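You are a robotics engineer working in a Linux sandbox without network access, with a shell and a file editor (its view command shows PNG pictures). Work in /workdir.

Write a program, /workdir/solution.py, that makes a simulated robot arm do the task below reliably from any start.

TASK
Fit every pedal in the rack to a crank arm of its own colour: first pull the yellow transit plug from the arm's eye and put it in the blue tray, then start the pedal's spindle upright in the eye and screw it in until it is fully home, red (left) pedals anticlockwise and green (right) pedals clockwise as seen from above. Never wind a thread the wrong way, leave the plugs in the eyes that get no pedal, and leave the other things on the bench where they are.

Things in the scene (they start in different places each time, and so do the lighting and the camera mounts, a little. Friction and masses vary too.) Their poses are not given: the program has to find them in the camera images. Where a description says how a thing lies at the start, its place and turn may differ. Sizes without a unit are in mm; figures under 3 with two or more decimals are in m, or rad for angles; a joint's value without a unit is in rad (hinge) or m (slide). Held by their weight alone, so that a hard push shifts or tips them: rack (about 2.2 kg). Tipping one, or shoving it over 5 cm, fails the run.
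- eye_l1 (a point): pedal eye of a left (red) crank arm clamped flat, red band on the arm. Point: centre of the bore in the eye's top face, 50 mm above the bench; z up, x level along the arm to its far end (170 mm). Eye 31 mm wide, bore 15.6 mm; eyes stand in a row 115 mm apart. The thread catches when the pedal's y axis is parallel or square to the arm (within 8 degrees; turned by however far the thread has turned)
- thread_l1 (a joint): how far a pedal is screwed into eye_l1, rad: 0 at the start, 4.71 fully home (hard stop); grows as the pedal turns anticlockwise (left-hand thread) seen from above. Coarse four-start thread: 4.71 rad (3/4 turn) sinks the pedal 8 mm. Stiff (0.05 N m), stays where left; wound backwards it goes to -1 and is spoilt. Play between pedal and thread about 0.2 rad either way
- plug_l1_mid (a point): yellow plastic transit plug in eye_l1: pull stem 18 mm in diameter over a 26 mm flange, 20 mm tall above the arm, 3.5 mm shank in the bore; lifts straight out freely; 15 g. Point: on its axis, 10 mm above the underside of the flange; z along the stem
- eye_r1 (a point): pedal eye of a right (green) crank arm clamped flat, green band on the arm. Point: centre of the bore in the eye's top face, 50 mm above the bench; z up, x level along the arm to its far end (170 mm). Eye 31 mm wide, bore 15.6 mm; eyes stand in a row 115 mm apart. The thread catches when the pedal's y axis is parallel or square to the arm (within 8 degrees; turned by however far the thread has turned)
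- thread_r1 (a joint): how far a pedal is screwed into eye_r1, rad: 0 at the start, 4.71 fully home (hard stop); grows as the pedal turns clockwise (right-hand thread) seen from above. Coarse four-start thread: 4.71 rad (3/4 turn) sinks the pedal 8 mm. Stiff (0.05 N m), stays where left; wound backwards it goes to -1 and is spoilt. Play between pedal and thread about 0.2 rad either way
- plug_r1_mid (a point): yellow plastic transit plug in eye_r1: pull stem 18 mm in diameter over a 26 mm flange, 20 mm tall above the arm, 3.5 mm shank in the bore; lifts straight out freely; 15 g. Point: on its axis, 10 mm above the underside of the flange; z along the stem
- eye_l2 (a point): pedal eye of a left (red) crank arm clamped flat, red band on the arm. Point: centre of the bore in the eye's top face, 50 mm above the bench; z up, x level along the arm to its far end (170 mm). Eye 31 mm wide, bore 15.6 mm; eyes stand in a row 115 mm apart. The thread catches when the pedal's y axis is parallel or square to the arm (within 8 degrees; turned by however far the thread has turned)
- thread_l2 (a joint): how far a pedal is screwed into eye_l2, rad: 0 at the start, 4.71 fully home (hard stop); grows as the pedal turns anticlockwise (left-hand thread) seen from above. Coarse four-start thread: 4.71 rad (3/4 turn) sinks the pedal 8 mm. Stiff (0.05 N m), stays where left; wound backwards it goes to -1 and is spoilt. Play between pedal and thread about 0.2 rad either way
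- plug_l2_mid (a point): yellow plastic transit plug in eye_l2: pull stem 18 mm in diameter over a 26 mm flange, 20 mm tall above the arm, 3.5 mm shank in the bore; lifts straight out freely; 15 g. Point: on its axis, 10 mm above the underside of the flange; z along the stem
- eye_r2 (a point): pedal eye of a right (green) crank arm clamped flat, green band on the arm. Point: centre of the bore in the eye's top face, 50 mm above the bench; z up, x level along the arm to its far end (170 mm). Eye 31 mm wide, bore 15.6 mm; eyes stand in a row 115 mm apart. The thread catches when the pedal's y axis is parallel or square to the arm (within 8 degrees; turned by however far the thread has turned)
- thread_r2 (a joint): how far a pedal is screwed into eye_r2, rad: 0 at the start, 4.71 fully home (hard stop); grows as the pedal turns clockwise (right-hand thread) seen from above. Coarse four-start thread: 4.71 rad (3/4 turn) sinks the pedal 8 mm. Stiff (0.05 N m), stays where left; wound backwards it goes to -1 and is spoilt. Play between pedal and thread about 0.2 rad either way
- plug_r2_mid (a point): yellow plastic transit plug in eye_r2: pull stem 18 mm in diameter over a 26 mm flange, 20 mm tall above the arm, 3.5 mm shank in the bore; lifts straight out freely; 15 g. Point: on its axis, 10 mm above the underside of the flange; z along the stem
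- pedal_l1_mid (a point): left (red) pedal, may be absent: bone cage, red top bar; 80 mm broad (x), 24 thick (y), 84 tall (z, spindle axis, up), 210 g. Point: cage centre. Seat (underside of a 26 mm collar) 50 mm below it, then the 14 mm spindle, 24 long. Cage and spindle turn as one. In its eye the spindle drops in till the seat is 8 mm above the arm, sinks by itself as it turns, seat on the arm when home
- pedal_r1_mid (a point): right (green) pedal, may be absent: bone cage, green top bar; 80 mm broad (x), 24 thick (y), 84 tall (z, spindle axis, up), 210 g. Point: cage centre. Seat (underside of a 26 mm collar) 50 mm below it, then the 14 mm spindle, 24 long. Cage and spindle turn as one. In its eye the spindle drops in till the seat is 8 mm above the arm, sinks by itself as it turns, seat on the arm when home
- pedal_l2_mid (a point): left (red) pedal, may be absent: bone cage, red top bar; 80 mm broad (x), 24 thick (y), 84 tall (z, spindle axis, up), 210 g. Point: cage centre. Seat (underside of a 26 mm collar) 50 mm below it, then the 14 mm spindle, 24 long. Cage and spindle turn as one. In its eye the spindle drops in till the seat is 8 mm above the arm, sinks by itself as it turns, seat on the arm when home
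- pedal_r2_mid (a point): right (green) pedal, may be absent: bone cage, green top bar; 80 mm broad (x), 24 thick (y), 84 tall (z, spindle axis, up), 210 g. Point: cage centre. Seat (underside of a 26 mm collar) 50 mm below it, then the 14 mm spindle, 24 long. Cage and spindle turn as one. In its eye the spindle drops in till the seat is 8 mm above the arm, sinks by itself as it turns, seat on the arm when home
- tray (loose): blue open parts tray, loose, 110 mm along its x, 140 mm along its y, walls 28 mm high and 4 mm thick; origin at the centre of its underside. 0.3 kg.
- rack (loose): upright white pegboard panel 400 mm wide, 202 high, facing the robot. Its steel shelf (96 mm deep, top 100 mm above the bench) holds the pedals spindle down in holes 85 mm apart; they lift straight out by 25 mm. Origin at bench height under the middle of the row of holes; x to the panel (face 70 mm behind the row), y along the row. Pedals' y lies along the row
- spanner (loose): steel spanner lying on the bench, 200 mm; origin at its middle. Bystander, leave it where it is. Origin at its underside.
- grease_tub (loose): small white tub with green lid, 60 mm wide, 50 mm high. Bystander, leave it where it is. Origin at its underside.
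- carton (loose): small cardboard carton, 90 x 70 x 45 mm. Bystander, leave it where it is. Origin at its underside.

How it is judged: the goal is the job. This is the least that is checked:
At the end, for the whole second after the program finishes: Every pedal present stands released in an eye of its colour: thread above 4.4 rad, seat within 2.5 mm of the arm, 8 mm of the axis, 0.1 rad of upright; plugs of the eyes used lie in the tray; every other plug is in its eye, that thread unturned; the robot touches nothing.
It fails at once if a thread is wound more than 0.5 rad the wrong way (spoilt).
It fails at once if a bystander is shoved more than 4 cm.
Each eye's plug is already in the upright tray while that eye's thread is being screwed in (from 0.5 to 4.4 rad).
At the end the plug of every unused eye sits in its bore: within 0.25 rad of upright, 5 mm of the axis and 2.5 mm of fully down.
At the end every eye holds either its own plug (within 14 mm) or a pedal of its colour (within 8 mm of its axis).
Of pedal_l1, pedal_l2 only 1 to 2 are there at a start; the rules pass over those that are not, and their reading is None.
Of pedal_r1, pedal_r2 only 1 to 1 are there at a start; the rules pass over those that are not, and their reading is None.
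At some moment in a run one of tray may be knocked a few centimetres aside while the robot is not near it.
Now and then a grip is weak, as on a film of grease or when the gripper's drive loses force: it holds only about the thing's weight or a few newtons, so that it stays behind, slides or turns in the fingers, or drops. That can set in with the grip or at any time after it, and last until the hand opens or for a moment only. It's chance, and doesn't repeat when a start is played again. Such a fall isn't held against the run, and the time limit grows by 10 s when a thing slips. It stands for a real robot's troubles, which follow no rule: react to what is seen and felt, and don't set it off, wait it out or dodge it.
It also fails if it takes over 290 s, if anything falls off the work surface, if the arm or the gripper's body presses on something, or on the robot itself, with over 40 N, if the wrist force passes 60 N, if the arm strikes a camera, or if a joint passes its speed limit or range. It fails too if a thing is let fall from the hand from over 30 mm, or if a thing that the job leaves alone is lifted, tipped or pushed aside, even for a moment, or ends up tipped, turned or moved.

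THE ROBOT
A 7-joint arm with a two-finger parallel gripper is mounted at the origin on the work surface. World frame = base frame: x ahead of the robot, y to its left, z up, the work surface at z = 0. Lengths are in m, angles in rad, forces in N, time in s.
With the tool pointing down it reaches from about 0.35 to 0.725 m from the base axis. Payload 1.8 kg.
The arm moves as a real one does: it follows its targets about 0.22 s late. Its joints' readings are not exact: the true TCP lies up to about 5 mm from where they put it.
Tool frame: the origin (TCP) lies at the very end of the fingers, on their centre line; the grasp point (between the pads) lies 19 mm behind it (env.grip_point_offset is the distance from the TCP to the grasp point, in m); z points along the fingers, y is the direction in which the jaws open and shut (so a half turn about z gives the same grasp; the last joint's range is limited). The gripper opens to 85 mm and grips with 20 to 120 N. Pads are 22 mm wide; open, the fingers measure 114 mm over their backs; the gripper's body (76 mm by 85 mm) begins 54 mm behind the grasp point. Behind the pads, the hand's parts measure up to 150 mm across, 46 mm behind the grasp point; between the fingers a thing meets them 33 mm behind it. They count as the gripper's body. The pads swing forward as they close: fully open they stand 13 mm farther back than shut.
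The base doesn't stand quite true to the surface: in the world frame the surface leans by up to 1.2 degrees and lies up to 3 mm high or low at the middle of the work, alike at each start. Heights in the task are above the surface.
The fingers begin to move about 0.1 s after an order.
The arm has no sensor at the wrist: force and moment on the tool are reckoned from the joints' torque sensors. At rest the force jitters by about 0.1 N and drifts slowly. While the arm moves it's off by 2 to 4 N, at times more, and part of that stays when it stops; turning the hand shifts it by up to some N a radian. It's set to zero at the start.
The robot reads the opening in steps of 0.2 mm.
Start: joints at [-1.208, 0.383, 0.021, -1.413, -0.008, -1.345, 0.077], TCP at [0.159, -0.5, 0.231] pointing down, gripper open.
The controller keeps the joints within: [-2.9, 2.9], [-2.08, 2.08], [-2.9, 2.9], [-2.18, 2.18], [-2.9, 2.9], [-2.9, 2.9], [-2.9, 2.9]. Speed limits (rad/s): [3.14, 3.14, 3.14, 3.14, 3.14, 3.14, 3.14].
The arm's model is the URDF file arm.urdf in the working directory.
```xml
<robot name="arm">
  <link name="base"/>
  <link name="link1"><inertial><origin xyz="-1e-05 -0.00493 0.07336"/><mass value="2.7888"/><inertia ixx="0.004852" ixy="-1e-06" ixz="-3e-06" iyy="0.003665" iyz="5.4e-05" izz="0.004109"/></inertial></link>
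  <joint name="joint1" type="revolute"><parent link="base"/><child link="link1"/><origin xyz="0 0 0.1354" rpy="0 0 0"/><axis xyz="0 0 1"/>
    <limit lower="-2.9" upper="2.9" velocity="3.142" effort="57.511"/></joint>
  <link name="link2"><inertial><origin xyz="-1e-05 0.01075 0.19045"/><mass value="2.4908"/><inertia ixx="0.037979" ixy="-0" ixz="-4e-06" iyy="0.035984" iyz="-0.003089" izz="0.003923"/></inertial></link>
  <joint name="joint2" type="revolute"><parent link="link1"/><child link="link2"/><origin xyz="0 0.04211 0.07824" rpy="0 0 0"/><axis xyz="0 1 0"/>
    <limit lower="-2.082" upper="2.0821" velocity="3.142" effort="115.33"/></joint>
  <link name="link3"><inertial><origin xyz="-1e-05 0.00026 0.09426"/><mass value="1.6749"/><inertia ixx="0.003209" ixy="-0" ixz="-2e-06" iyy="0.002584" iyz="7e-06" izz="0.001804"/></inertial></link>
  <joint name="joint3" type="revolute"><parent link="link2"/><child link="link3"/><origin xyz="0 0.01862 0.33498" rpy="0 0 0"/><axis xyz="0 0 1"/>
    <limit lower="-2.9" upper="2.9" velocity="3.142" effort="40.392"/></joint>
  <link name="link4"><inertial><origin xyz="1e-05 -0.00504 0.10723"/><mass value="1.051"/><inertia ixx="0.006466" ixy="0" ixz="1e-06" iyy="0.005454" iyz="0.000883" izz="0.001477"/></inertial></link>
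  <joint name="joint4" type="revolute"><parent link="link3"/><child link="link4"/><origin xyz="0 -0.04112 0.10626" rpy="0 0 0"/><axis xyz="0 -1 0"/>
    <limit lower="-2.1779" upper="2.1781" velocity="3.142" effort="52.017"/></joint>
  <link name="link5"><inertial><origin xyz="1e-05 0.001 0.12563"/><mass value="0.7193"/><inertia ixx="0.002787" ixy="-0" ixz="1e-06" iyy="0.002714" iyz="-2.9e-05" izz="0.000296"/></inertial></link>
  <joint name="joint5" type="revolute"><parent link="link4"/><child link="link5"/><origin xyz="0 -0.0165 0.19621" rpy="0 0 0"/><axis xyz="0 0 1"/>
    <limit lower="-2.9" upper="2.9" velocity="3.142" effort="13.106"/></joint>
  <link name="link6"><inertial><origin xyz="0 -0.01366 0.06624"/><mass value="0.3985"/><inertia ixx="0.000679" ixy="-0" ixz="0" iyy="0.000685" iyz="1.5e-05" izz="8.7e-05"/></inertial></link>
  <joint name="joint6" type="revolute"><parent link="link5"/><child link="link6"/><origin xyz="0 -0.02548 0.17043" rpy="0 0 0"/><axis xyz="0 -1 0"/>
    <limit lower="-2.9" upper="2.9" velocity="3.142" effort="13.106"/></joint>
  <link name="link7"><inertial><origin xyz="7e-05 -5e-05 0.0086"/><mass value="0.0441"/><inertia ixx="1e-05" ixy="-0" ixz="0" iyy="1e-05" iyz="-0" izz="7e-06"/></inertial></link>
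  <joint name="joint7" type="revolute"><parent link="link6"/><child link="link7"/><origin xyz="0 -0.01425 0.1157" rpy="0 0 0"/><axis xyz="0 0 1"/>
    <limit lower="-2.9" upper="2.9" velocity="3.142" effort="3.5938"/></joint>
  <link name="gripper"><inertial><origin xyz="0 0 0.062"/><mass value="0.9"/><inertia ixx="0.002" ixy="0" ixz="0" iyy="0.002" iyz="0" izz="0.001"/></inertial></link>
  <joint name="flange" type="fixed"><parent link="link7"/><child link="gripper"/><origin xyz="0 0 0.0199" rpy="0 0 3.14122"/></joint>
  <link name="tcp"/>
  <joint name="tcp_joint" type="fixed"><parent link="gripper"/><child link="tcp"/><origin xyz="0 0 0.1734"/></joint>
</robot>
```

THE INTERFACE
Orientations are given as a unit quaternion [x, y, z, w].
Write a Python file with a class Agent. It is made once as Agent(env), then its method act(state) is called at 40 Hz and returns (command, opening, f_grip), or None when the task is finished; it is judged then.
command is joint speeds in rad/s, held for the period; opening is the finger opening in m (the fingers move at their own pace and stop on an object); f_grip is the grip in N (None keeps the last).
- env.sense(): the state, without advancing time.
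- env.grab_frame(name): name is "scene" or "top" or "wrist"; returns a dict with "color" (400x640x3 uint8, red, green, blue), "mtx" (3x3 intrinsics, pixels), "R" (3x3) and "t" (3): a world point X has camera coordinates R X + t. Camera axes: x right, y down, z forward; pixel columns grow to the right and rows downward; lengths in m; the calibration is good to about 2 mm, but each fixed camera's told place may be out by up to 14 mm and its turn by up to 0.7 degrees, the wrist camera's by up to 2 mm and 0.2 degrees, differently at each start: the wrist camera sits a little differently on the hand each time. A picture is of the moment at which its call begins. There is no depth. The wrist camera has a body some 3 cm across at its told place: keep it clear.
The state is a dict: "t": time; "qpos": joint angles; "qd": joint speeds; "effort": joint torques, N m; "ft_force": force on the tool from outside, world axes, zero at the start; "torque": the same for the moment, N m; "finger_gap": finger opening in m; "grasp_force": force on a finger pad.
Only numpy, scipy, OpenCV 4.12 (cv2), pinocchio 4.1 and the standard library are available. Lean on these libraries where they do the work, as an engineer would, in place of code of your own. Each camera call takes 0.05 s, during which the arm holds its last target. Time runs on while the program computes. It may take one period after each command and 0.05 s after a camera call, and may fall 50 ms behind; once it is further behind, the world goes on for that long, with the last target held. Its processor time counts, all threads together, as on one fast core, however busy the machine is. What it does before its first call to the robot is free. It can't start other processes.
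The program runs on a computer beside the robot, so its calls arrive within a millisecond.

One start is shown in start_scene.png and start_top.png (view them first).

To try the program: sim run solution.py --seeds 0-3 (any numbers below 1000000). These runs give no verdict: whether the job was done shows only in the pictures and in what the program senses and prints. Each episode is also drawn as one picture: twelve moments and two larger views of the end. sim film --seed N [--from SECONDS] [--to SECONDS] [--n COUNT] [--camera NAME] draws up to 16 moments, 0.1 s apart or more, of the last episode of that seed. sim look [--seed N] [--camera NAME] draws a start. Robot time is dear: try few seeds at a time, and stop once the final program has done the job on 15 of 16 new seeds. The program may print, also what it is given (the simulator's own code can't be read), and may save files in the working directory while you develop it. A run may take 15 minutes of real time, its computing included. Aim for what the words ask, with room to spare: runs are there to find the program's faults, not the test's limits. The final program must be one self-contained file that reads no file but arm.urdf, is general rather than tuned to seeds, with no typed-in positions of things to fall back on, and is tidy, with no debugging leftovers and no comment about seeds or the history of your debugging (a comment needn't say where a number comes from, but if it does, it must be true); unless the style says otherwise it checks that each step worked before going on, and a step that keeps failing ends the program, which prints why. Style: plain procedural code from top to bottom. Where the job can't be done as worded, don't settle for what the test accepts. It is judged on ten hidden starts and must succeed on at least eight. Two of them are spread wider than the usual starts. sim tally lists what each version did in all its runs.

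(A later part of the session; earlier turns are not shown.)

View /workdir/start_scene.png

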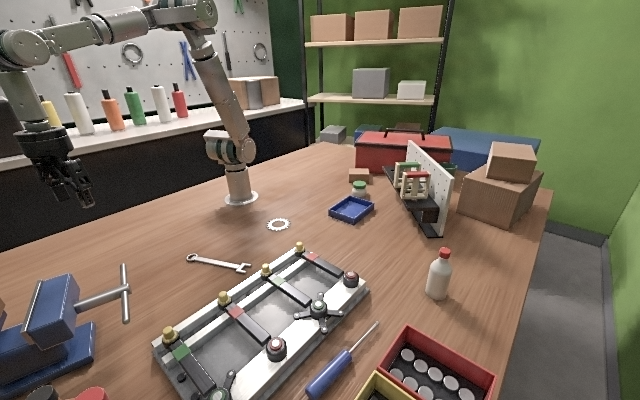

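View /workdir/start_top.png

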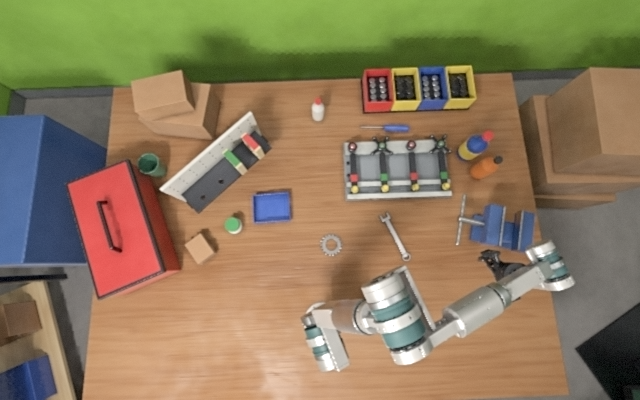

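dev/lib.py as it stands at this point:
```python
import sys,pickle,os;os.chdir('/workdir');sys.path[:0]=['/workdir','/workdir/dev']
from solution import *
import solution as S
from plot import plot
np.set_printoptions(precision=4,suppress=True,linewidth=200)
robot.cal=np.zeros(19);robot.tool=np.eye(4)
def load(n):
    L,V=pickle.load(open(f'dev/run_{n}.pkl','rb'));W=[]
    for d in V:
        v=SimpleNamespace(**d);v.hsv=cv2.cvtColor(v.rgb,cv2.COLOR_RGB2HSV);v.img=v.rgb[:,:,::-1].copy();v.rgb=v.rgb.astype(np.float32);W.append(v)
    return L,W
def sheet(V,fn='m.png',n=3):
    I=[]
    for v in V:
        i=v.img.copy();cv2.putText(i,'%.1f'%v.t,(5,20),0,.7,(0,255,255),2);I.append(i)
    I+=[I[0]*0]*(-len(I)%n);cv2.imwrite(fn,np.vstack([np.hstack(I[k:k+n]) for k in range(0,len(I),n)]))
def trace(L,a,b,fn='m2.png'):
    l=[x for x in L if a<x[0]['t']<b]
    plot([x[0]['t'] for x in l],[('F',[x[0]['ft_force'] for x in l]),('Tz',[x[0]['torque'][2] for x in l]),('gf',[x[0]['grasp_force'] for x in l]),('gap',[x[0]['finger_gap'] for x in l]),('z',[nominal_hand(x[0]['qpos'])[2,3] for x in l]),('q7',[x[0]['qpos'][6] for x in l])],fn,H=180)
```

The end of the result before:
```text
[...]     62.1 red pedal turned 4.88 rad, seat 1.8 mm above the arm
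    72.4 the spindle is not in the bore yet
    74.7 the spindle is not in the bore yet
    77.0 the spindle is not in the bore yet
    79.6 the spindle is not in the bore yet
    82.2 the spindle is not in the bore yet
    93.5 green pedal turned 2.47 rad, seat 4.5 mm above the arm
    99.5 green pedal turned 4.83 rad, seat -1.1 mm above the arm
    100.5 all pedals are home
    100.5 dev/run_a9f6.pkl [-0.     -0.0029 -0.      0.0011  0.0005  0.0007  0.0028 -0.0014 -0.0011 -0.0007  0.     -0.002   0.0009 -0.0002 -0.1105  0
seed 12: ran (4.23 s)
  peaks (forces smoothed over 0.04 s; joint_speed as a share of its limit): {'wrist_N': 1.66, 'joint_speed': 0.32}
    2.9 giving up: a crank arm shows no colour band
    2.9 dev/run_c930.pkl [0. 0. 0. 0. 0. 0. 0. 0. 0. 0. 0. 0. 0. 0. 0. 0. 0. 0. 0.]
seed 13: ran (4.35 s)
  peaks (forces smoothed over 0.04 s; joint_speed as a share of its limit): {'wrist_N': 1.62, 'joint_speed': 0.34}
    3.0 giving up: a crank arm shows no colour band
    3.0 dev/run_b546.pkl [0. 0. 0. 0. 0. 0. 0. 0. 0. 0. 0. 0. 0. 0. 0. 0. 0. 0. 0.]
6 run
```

```bash
cd /workdir; awk '/^seed 8:/,/^seed 9:/' dev/o1.txt | cut -c1-150; awk '/^seed 11:/,/^seed 12:/' dev/o1.txt | cut -c1-150; python3 -c "
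import sys;sys.path.append('dev');from lib import *
A=load('f4bf')[1];B=load('458e')[1];C=load('a9f6')[1];D=load('c930')[1];E=load('b546')[1]
def near(V,t): return min(V,key=lambda v:abs(v.t-t))
sheet([near(A,t) for t in (11.2,12.3,13.4,61.4,77.7,88.8)]+B[-3:]+[near(C,t) for t in (65,72.4,99.5)]+[D[1],E[1],E[0]])
"
```

View /workdir/m.png

```text
seed 8: ran (100.65 s, 0.28 s of it while the program computed)
  peaks (forces smoothed over 0.04 s; joint_speed as a share of its limit): {'wrist_N': 9.27, 'joint_speed': 0.62}
  printed:
    8.5 calibrated on 18 sightings, median error 0.20 px
    13.4 pedals in the rack: red, green, red
    15.9    locate red True [ 0.   0.4 -0.  -0.1] [467.4  48.2  50.   45.8] [4, np.float64(0.032)]
    25.1 the plug of a red eye is in the tray
    27.6    locate green True [ 0.3 -0.1 -0.  -0. ] [ 478.2 -182.    50.    45.8] [4, np.float64(0.032)]
    32.3    WEAK 8.4 17.4
    32.5    weak ends 30.4 16.1
    37.4 the plug of a green eye is in the tray
    39.9    locate red True [ 0.2  0.1 -0.   0. ] [472.8 -66.9  50.   45.8] [4, np.float64(0.032)]
    49.5 the plug of a red eye is in the tray
    52.2    locate green True [-2.2  2.5  0.5  7.5] [476.2 371.2 100.5 614.9] [4, np.float64(0.033)]
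    55.1    held (array([ -1.1,   0.5, -60.4,   0. ,   0. ,   0.2]), 'seat', array([474.4, 373.8, 137. ]))
    58.2    held (array([ -1.6,   0.6, -62.7,   0. ,  -0.3,  -0.5]), 'seat', array([ 478.5, -181.7,  122.5]))
    61.4    held (array([ -1.7,   0.5, -63.2,   0. ,  -0.3,  -0.4]), 'seat', array([ 479.6, -181.8,   65.4]))
    61.4 the spindle is not in the bore yet
    63.9    held (array([ -1.7,   0.6, -63.2,   0. ,  -0.3,  -0.3]), 'seat', array([ 480.1, -181.4,   70.1]))
    63.9 the spindle is not in the bore yet
    66.2    held (array([ -1.7,   0.5, -63.5,   0. ,  -0.4,  -0.3]), 'seat', array([ 482.4, -181.1,   71.2]))
    66.2 the spindle is not in the bore yet
    70.5    held (array([ -1.7,   0.5, -63. ,   0. ,  -0.3,  -0.2]), 'seat', array([ 478.8, -180.9,   55.7]))
    77.7    locate green True [ -1.4   5.4   1.8 157.1] [ 476.8 -176.6   54.3  276.8] [4, np.float64(-0.033)]
    77.7 the green pedal does not stand straight in its eye
    80.2    held (array([ -2.9,   0.5, -64.9,   0. ,  -0.6,  -0.2]), 'seat', array([ 476.7, -177.8,   49.7]))
    81.5    held (array([ -3.2,   0.5, -64.8,   0. ,  -0.4,  -0.3]), 'seat', array([ 476.7, -178. ,   49.7]))
    85.3    locate green True [  0.2   0.6   4.3 112.8] [  478.4  -181.3    51.4 -1612.9] [4, np.float64(-0.033)]
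    85.3 green pedal turned 4.79 rad, seat 1.4 mm above the arm
    88.8    locate red False [0. 0. 0. 0.] [ 484.2  520.1  100.  2273.3] 
    91.4    locate red False [0. 0. 0. 0.] [472.8 -66.9  58.   45.8] 
    99.3 giving up: the fallen red pedal cannot be found
    99.3 dev/run_f4bf.pkl [-0.     -0.0024 -0.0005  0.0002  0.0014  0.0013  0.002  -0.0003 -0.0002 -0.0004  0.0001 -0.0009  0.0008  0.0004 -0.0987  0.
seed 9: ran (51.91 s, 0.18 s of it while the program computed)
seed 11: ran (101.85 s, 0.23 s of it while the program computed)
  peaks (forces smoothed over 0.04 s; joint_speed as a share of its limit): {'wrist_N': 9.61, 'joint_speed': 0.62}
  printed:
    8.2 calibrated on 18 sightings, median error 0.18 px
    13.1 pedals in the rack: red, green
    15.8    locate red True [ 0.3  0.2 -0.   0. ] [ 452.6 -126.    50.   -59.3] [4, np.float64(0.032)]
    25.3 the plug of a red eye is in the tray
    27.5    locate green True [ 0.2  0.7 -0.   0. ] [459.3 -10.7  50.  -59.3] [4, np.float64(0.032)]
    30.3    WEAK 8.5 17.4
    30.4    weak ends 29.2 15.9
    36.7 the plug of a green eye is in the tray
    39.5    locate red True [-1.3  1.7  0.8  3.3] [458.8 348.5 100.8 563.4] [4, np.float64(0.033)]
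    42.4    held (array([ -0.3,   0.9, -58.9,   0. ,  -0. ,  -0.7]), 'seat', array([457.7, 351.7, 138.5]))
    45.2    held (array([ -0.6,   0.7, -59.8,   0. ,  -0.1,  -0.2]), 'seat', array([ 453.6, -125. ,  123.8]))
    49.3    held (array([ -0.6,   0.7, -60.4,   0. ,  -0.3,  -0.1]), 'seat', array([ 454.2, -124.8,   57.3]))
    56.2    locate red True [  -1.2   -1.7    0.7 -107.3] [ 451.4 -127.7   54.9 -678.8] [4, np.float64(-0.033)]
    56.2 red pedal turned 2.52 rad, seat 4.9 mm above the arm
    62.1    locate red True [  1.1   0.6   0.8 -36.3] [ 453.7 -125.4   51.8 1675.2] [4, np.float64(-0.033)]
    62.1 red pedal turned 4.88 rad, seat 1.8 mm above the arm
    64.7    locate green True [-0.5  0.9  0.8 17.2] [504.3 276.8 100.8 553.8] [4, np.float64(0.033)]
    67.4    held (array([ 14.4,   0.5, -62. ,  -0. ,  -8.8,   0.1]), 'seat', array([515.8, 288.1, 134.7]))
    69.8    held (array([ 13.9,   0.6, -61.2,  -0. ,  -8.3,   0.4]), 'seat', array([460.4,  -8.3, 125.4]))
    72.4    held (array([ 14.1,   0.7, -60.3,  -0. ,  -8.2,   0.3]), 'seat', array([461.3,  -8.8,  71.9]))
    72.4 the spindle is not in the bore yet
    74.7    held (array([ 14.3,   0.7, -60.1,   0. ,  -8.2,   0.4]), 'seat', array([461.4,  -9.1,  72.2]))
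    74.7 the spindle is not in the bore yet
    77.0    held (array([ 13.3,   0.7, -60.4,   0. ,  -7.8,   0.4]), 'seat', array([461.6,  -8.8,  72.1]))
    77.0 the spindle is not in the bore yet
    79.6    held (array([ 13.6,   0.8, -60.1,   0. ,  -7.9,   0.5]), 'seat', array([459.9,  -8.7,  72.4]))
    79.6 the spindle is not in the bore yet
    82.2    held (array([ -1.3,   0.3, -62.2,   0. ,  -0.3,   0. ]), 'seat', array([447. ,  -7.4,  72.3]))
    82.2 the spindle is not in the bore yet
    86.6    held (array([ -1.7,   0.3, -63.3,   0. ,  -0.4,  -0.1]), 'seat', array([459.8, -10.1,  54.7]))
    93.5    locate green True [  0.3  -0.1   1.8 144. ] [459.7 -10.7  54.4 613.3] [4, np.float64(-0.033)]
    93.5 green pedal turned 2.47 rad, seat 4.5 mm above the arm
    99.5    locate green True [ 0.7 -0.2 -1.9 76.8] [  460.    -10.8    48.9 -1751.5] [4, np.float64(-0.033)]
    99.5 green pedal turned 4.83 rad, seat -1.1 mm above the arm
    100.5 all pedals are home
    100.5 dev/run_a9f6.pkl [-0.     -0.0029 -0.      0.0011  0.0005  0.0007  0.0028 -0.0014 -0.0011 -0.0007  0.     -0.002   0.0009 -0.0002 -0.1105  0
seed 12: ran (4.23 s)
```

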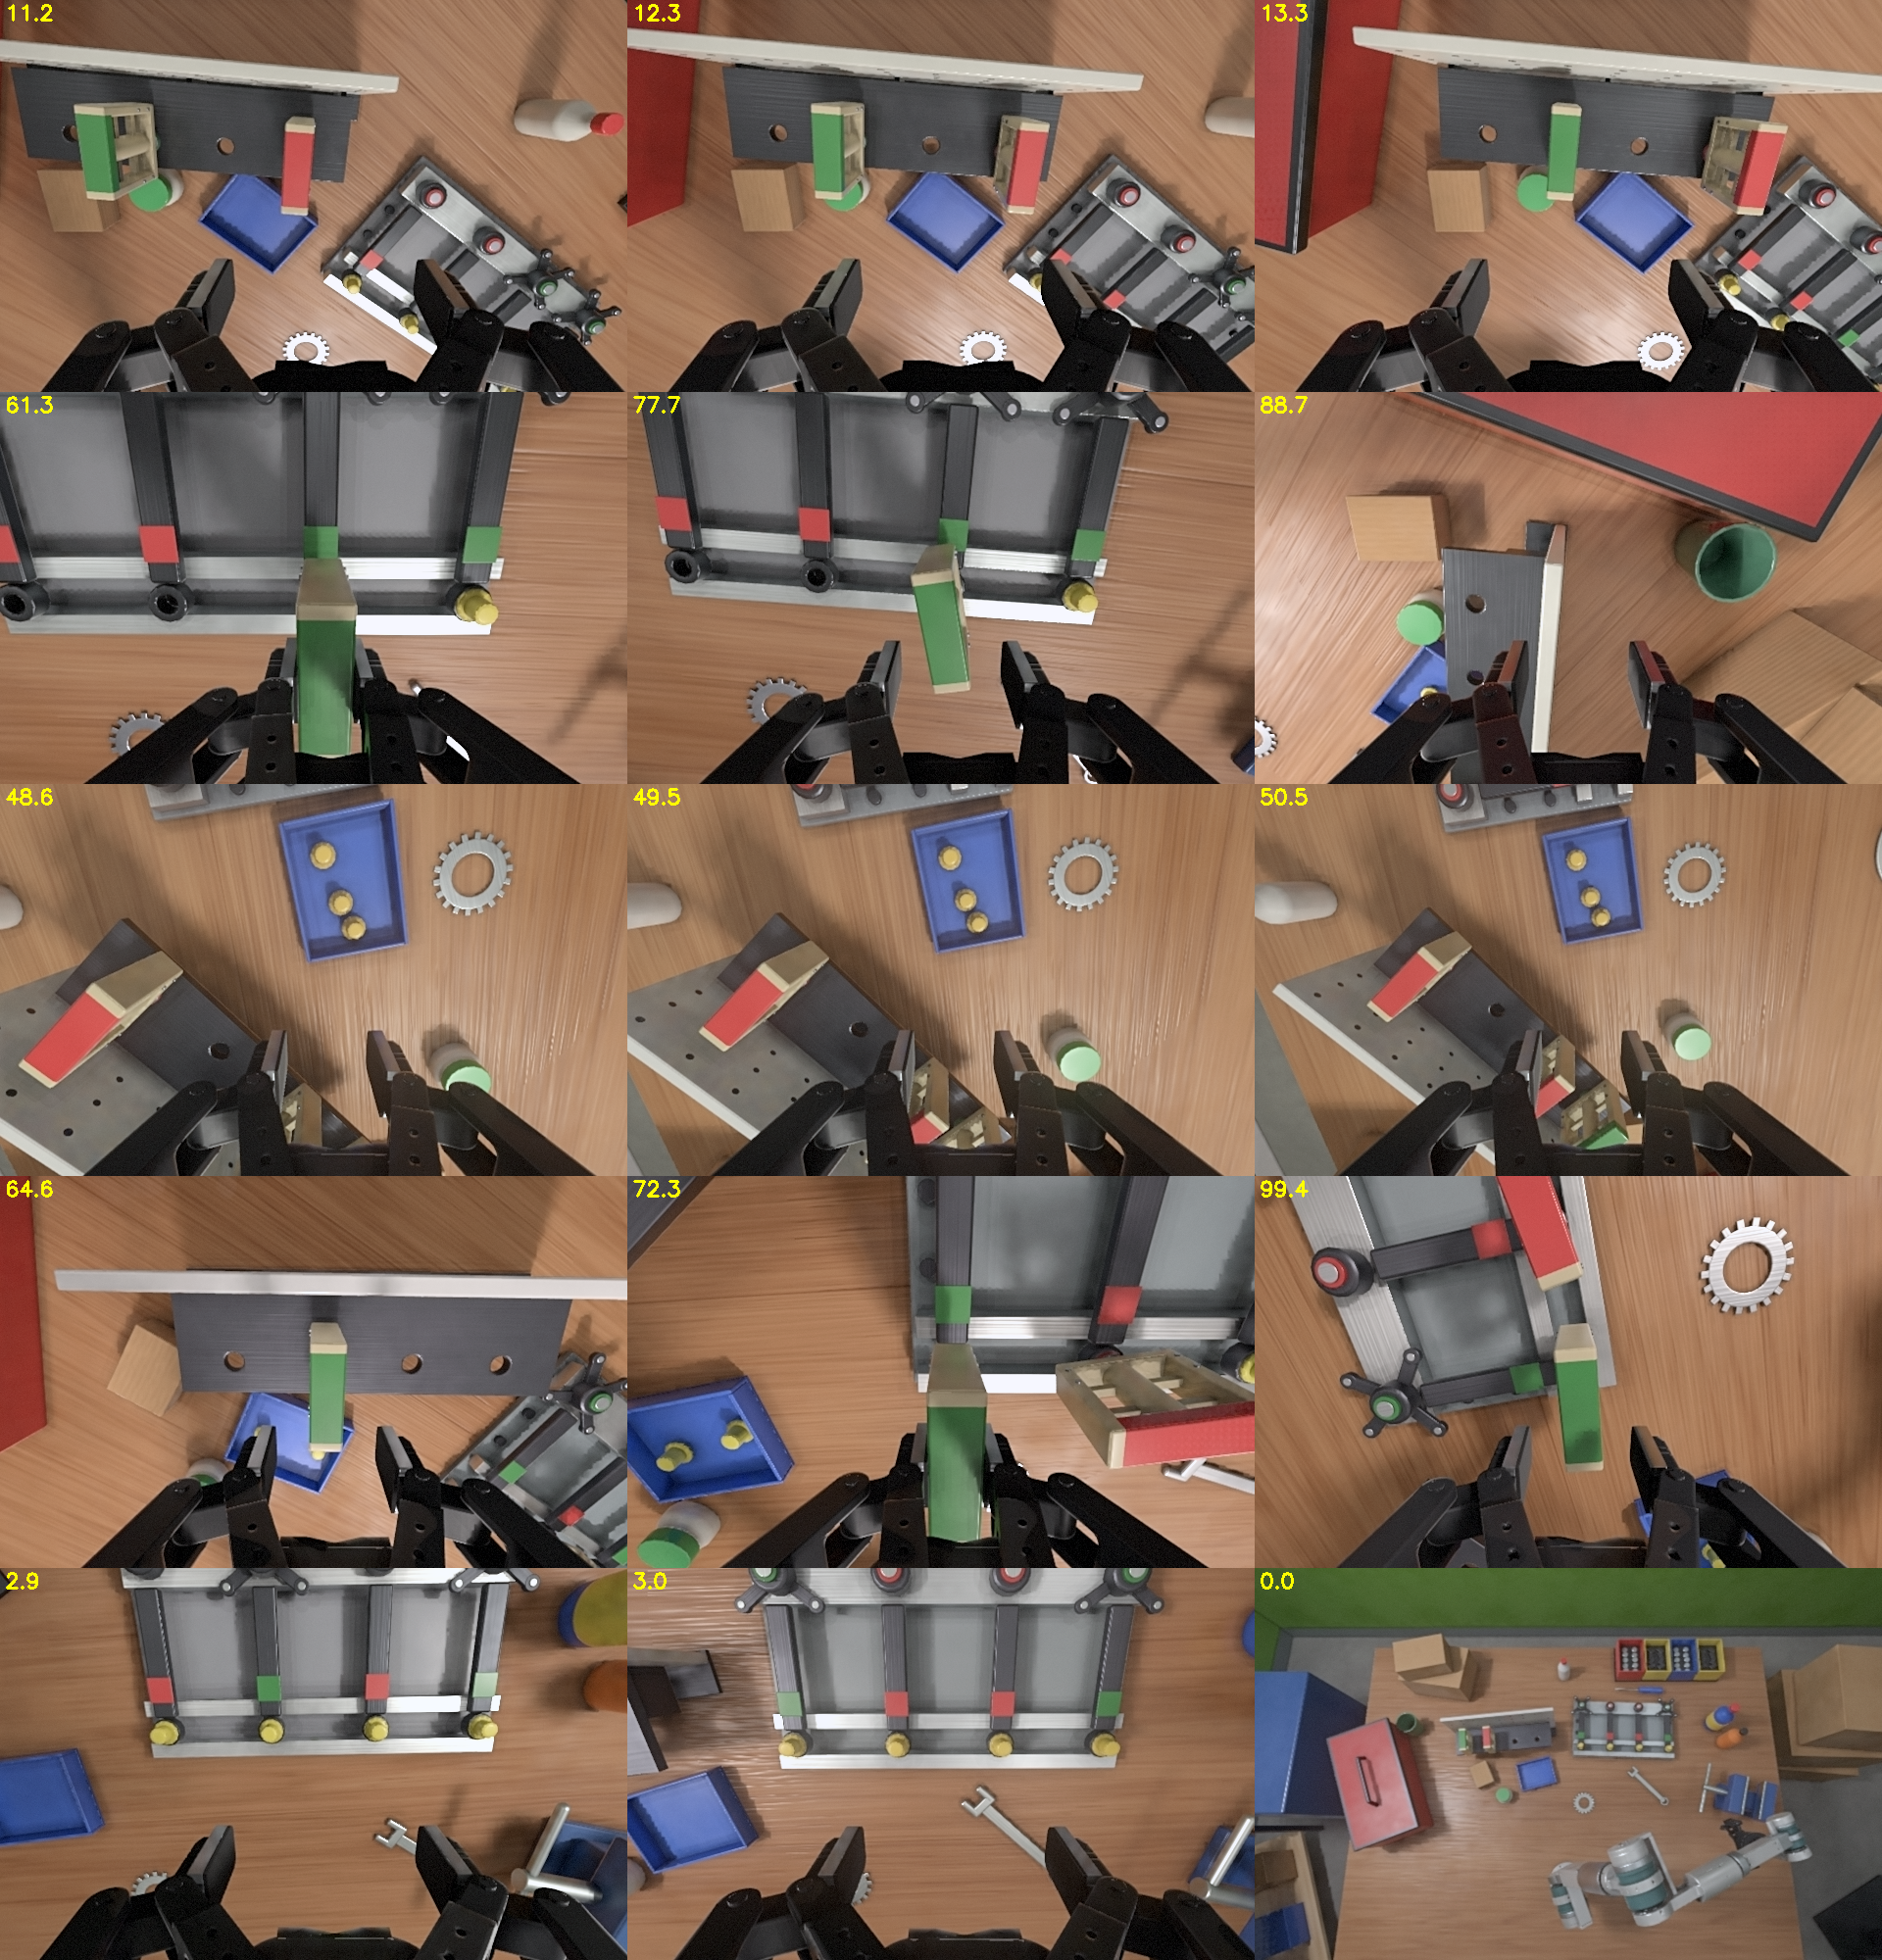

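```bash
cd /workdir; cat > dev/t13.py <<'E'
from lib import *
def near(V,t): return min(V,key=lambda v:abs(v.t-t))
B=load('458e')[1];robot.cal=B[-1].cal
for v in B[-5:]: print(v.t,[(p.xy,round(p.length,3),round(p.width,3)) for p in patches(v,'blue',.028)])
v=B[-3];print(v.hsv[20:180:30,300:400:20].transpose(2,0,1)[:2].reshape(2,-1))
for n in('a9f6','f4bf'):
    L,V=load(n);robot.cal=V[-1].cal;ts=np.array([l[0]['t'] for l in L])
    for v in V[1::3]:
        i=np.argmin(abs(ts-v.t))-1;print('%.1f'%v.t,((v.q-L[i][1])*1e3).round(1),((hand_pose(v.q)-hand_pose(L[i][1]))[:3,3]*1e3).round(1))
L,V=load('a9f6');robot.cal=V[-1].cal;v=near(V,67.4);robot.tool=pose(z=-.06);p=SimpleNamespace(colour='green',shape=BARS[0])
f0=S.fit;e0=S.foot_edges
S.fit=lambda *a:(lambda r:(print('fit',r),r)[1])(f0(*a));S.foot_edges=lambda v,f:(lambda r:(print('edges',f,r),r)[1])(e0(v,f))
see_held_pedal(v,p)
im=cv2.resize(v.img[140:390,295:380],None,fx=4,fy=4,interpolation=cv2.INTER_CUBIC);raw=im.copy()
K,T=camera(v);cam=K,np.linalg.inv(hand_pose(v.q))@T
for q in outline_near(v,'green',True,silhouette(cam, box((-0.06, 0.06), (-0.013, 0.013), (0.0, 0.038))),0): cv2.circle(im,tuple(((q-[295,140]+.5)*4).astype(int)),2,(255,0,255),-1)
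for q in project(cam,apply(robot.tool,np.r_[BARS[0],PEDAL_FOOT])): cv2.circle(im,tuple(((q-[295,140]+.5)*4).astype(int)),3,(255,255,0),-1)
cv2.imwrite('m.png',np.hstack([raw,im]))
E
python3 dev/t13.py
```

View /workdir/m.png

```text
38.9583 [(array([ 0.2982, -0.6202]), 0.061, 0.028), (array([ 0.3354, -0.5849]), 0.087, 0.016), (array([ 0.3417, -0.5685]), 0.078, 0.017)]
43.8833 [(array([0.4442, 0.102 ]), 0.015, 0.005), (array([0.4748, 0.0385]), 0.137, 0.107)]
48.5833 [(array([0.469 , 0.0768]), 0.006, 0.005), (array([0.3891, 0.0551]), 0.006, 0.001), (array([ 0.4463, -0.0018]), 0.117, 0.109)]
49.5083 [(array([ 0.4473, -0.0007]), 0.119, 0.107)]
50.4833 [(array([ 0.4477, -0.0007]), 0.119, 0.107)]
[[ 11  10   9   5 115 114 115 113 113 113 114  21 135 113 113 115 113 128 113 113  10 114 113  20 114  13 127 123 120 162]
 [ 84  76  71  59  87 120 121 128 125 124 120  66  12 125 123  92 118  29 111 115  98 111 110 124 103  98  66  86  80  26]]
2.5 [ 2.5  0.8  0.1  0.7 -0.2  2.6 -0.1] [ 1.5  0.7 -0.1]
8.2 [ 3.1  0.8  0.2  0.7  0.1  3.3 -0.8] [ 1.7  1.4 -0.2]
13.0 [ 2.1 -0.7  0.9 -2.  -1.4  3.1 -0.5] [-0.5  1.1 -0.3]
25.2 [ 2.2 -0.   0.5 -0.1 -1.   3.8 -0.6] [0.5 1.5 0. ]
36.6 [ 3.7 -0.3 -0.7  0.   0.8  3.2  0.4] [-0.3  1.9  0.1]
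45.2 [ 1.8  0.7  1.3  0.4 -0.   1.8  0.2] [ 1.2  1.2 -0.2]
62.0 [ 2.6  1.6 -0.4 -0.6 -0.2  4.5 -0.6] [ 1.3  0.8 -0.9]
69.8 [1.7 0.7 1.7 0.5 1.5 3.3 0. ] [ 1.3  2.  -0.4]
76.9 [ 2.6  0.4 -0.1 -0.1 -3.  -0.   0. ] [ 0.   0.3 -0.1]
86.5 [ 1.7  0.1 -0.1 -0.2 -2.2  0.5 -0. ] [ 0.1  0.2 -0. ]
2.8 [ 2.5  0.5  0.   0.3 -0.1  3.  -0. ] [ 1.4  0.9 -0.1]
8.4 [ 3.1  0.6  0.1  0.5  0.1  3.4 -0.7] [ 1.5  1.6 -0.1]
13.3 [ 1.7  0.8  1.4  0.8 -0.4  3.3 -0.9] [ 0.2  2.1 -0.2]
25.0 [ 1.9 -0.5  1.  -0.7  0.3  4.3 -0.9] [ 0.1  2.  -0. ]
37.4 [ 1.8 -1.1 -1.2 -0.4  0.   4.5 -0.7] [0.7 1.  0.5]
49.4 [ 1.8 -0.5  0.7 -0.  -0.5  4.  -0.2] [0.4 1.8 0.3]
58.1 [ 0.9  0.5  0.8  0.2 -1.1  1.3  0.1] [ 0.7  0.3 -0.2]
66.2 [ 0.7  0.1 -0.1 -0.2 -1.4  1.9 -0. ] [ 0.5 -0.2 -0. ]
80.1 [ 3.   0.2 -1.2  0.9 -3.2  6.3  0. ] [ 2.4 -0.6  0.3]
88.7 [ 5.4 -0.9  1.1 -0.7 -0.1  4.4  1. ] [-2.3  3.8  0.3]
94.9 [ 1.4 -0.1  0.3 -0.2 -0.4  3.8 -0.9] [-0.3  1.5 -0. ]
99.2 [ 3.4 -0.6  0.7 -1.1 -0.1  4.8  0.4] [-1.   2.6 -0. ]
fit (array([-0.0018,  0.0004,  0.0299, -0.0028, -0.0007]), np.float64(1.0676162779788285))
edges [329.7753 170.8546] [170.1046]
fit (array([-0.0005,  0.0004,  0.0283,  0.0004, -0.1218]), np.float64(0.5971737275496309))
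edges [329.933  154.3709] [149.3709]
fit (array([ 0.0004,  0.0005,  0.0289,  0.002 , -0.154 ]), np.float64(0.2614049475408535))
```

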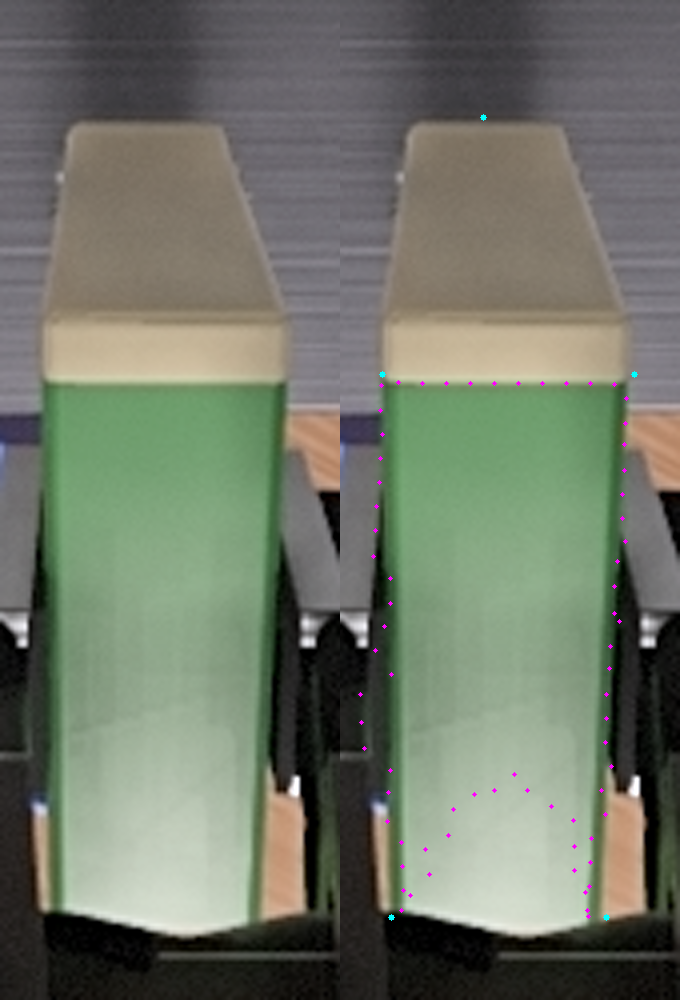

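```bash
cd /workdir; cat > dev/t14.py <<'E'
from lib import *
B=load('458e')[1];v=B[-3]
cv2.imwrite('m.png',np.hstack([v.img[:250,200:500],np.dstack([colour_mask(v,'blue')[:250,200:500]*255]*3),np.dstack([colour_mask(v,'blue',True)[:250,200:500]*255]*3)]))
L,V=load('a9f6');robot.cal=V[-1].cal;O=[cv2.resize(cv2.imread('m.png'),(1700,472))]
for a,b in((1.5,5),(44,50),(84,88)):
    l=[x for x in L if a<x[0]['t']<b]
    plot([x[0]['t'] for x in l],[('dq',np.clip([(x[0]['qpos']-x[1])*1e3 for x in l],-8,8)),('dxy',np.clip([(hand_pose(x[0]['qpos'])-hand_pose(x[1]))[:2,3]*1e3 for x in l],-4,4))],'m2.png',H=200);O.append(cv2.imread('m2.png'))
cv2.imwrite('m.png',np.vstack(O))
E
python3 dev/t14.py
```

View /workdir/m.png

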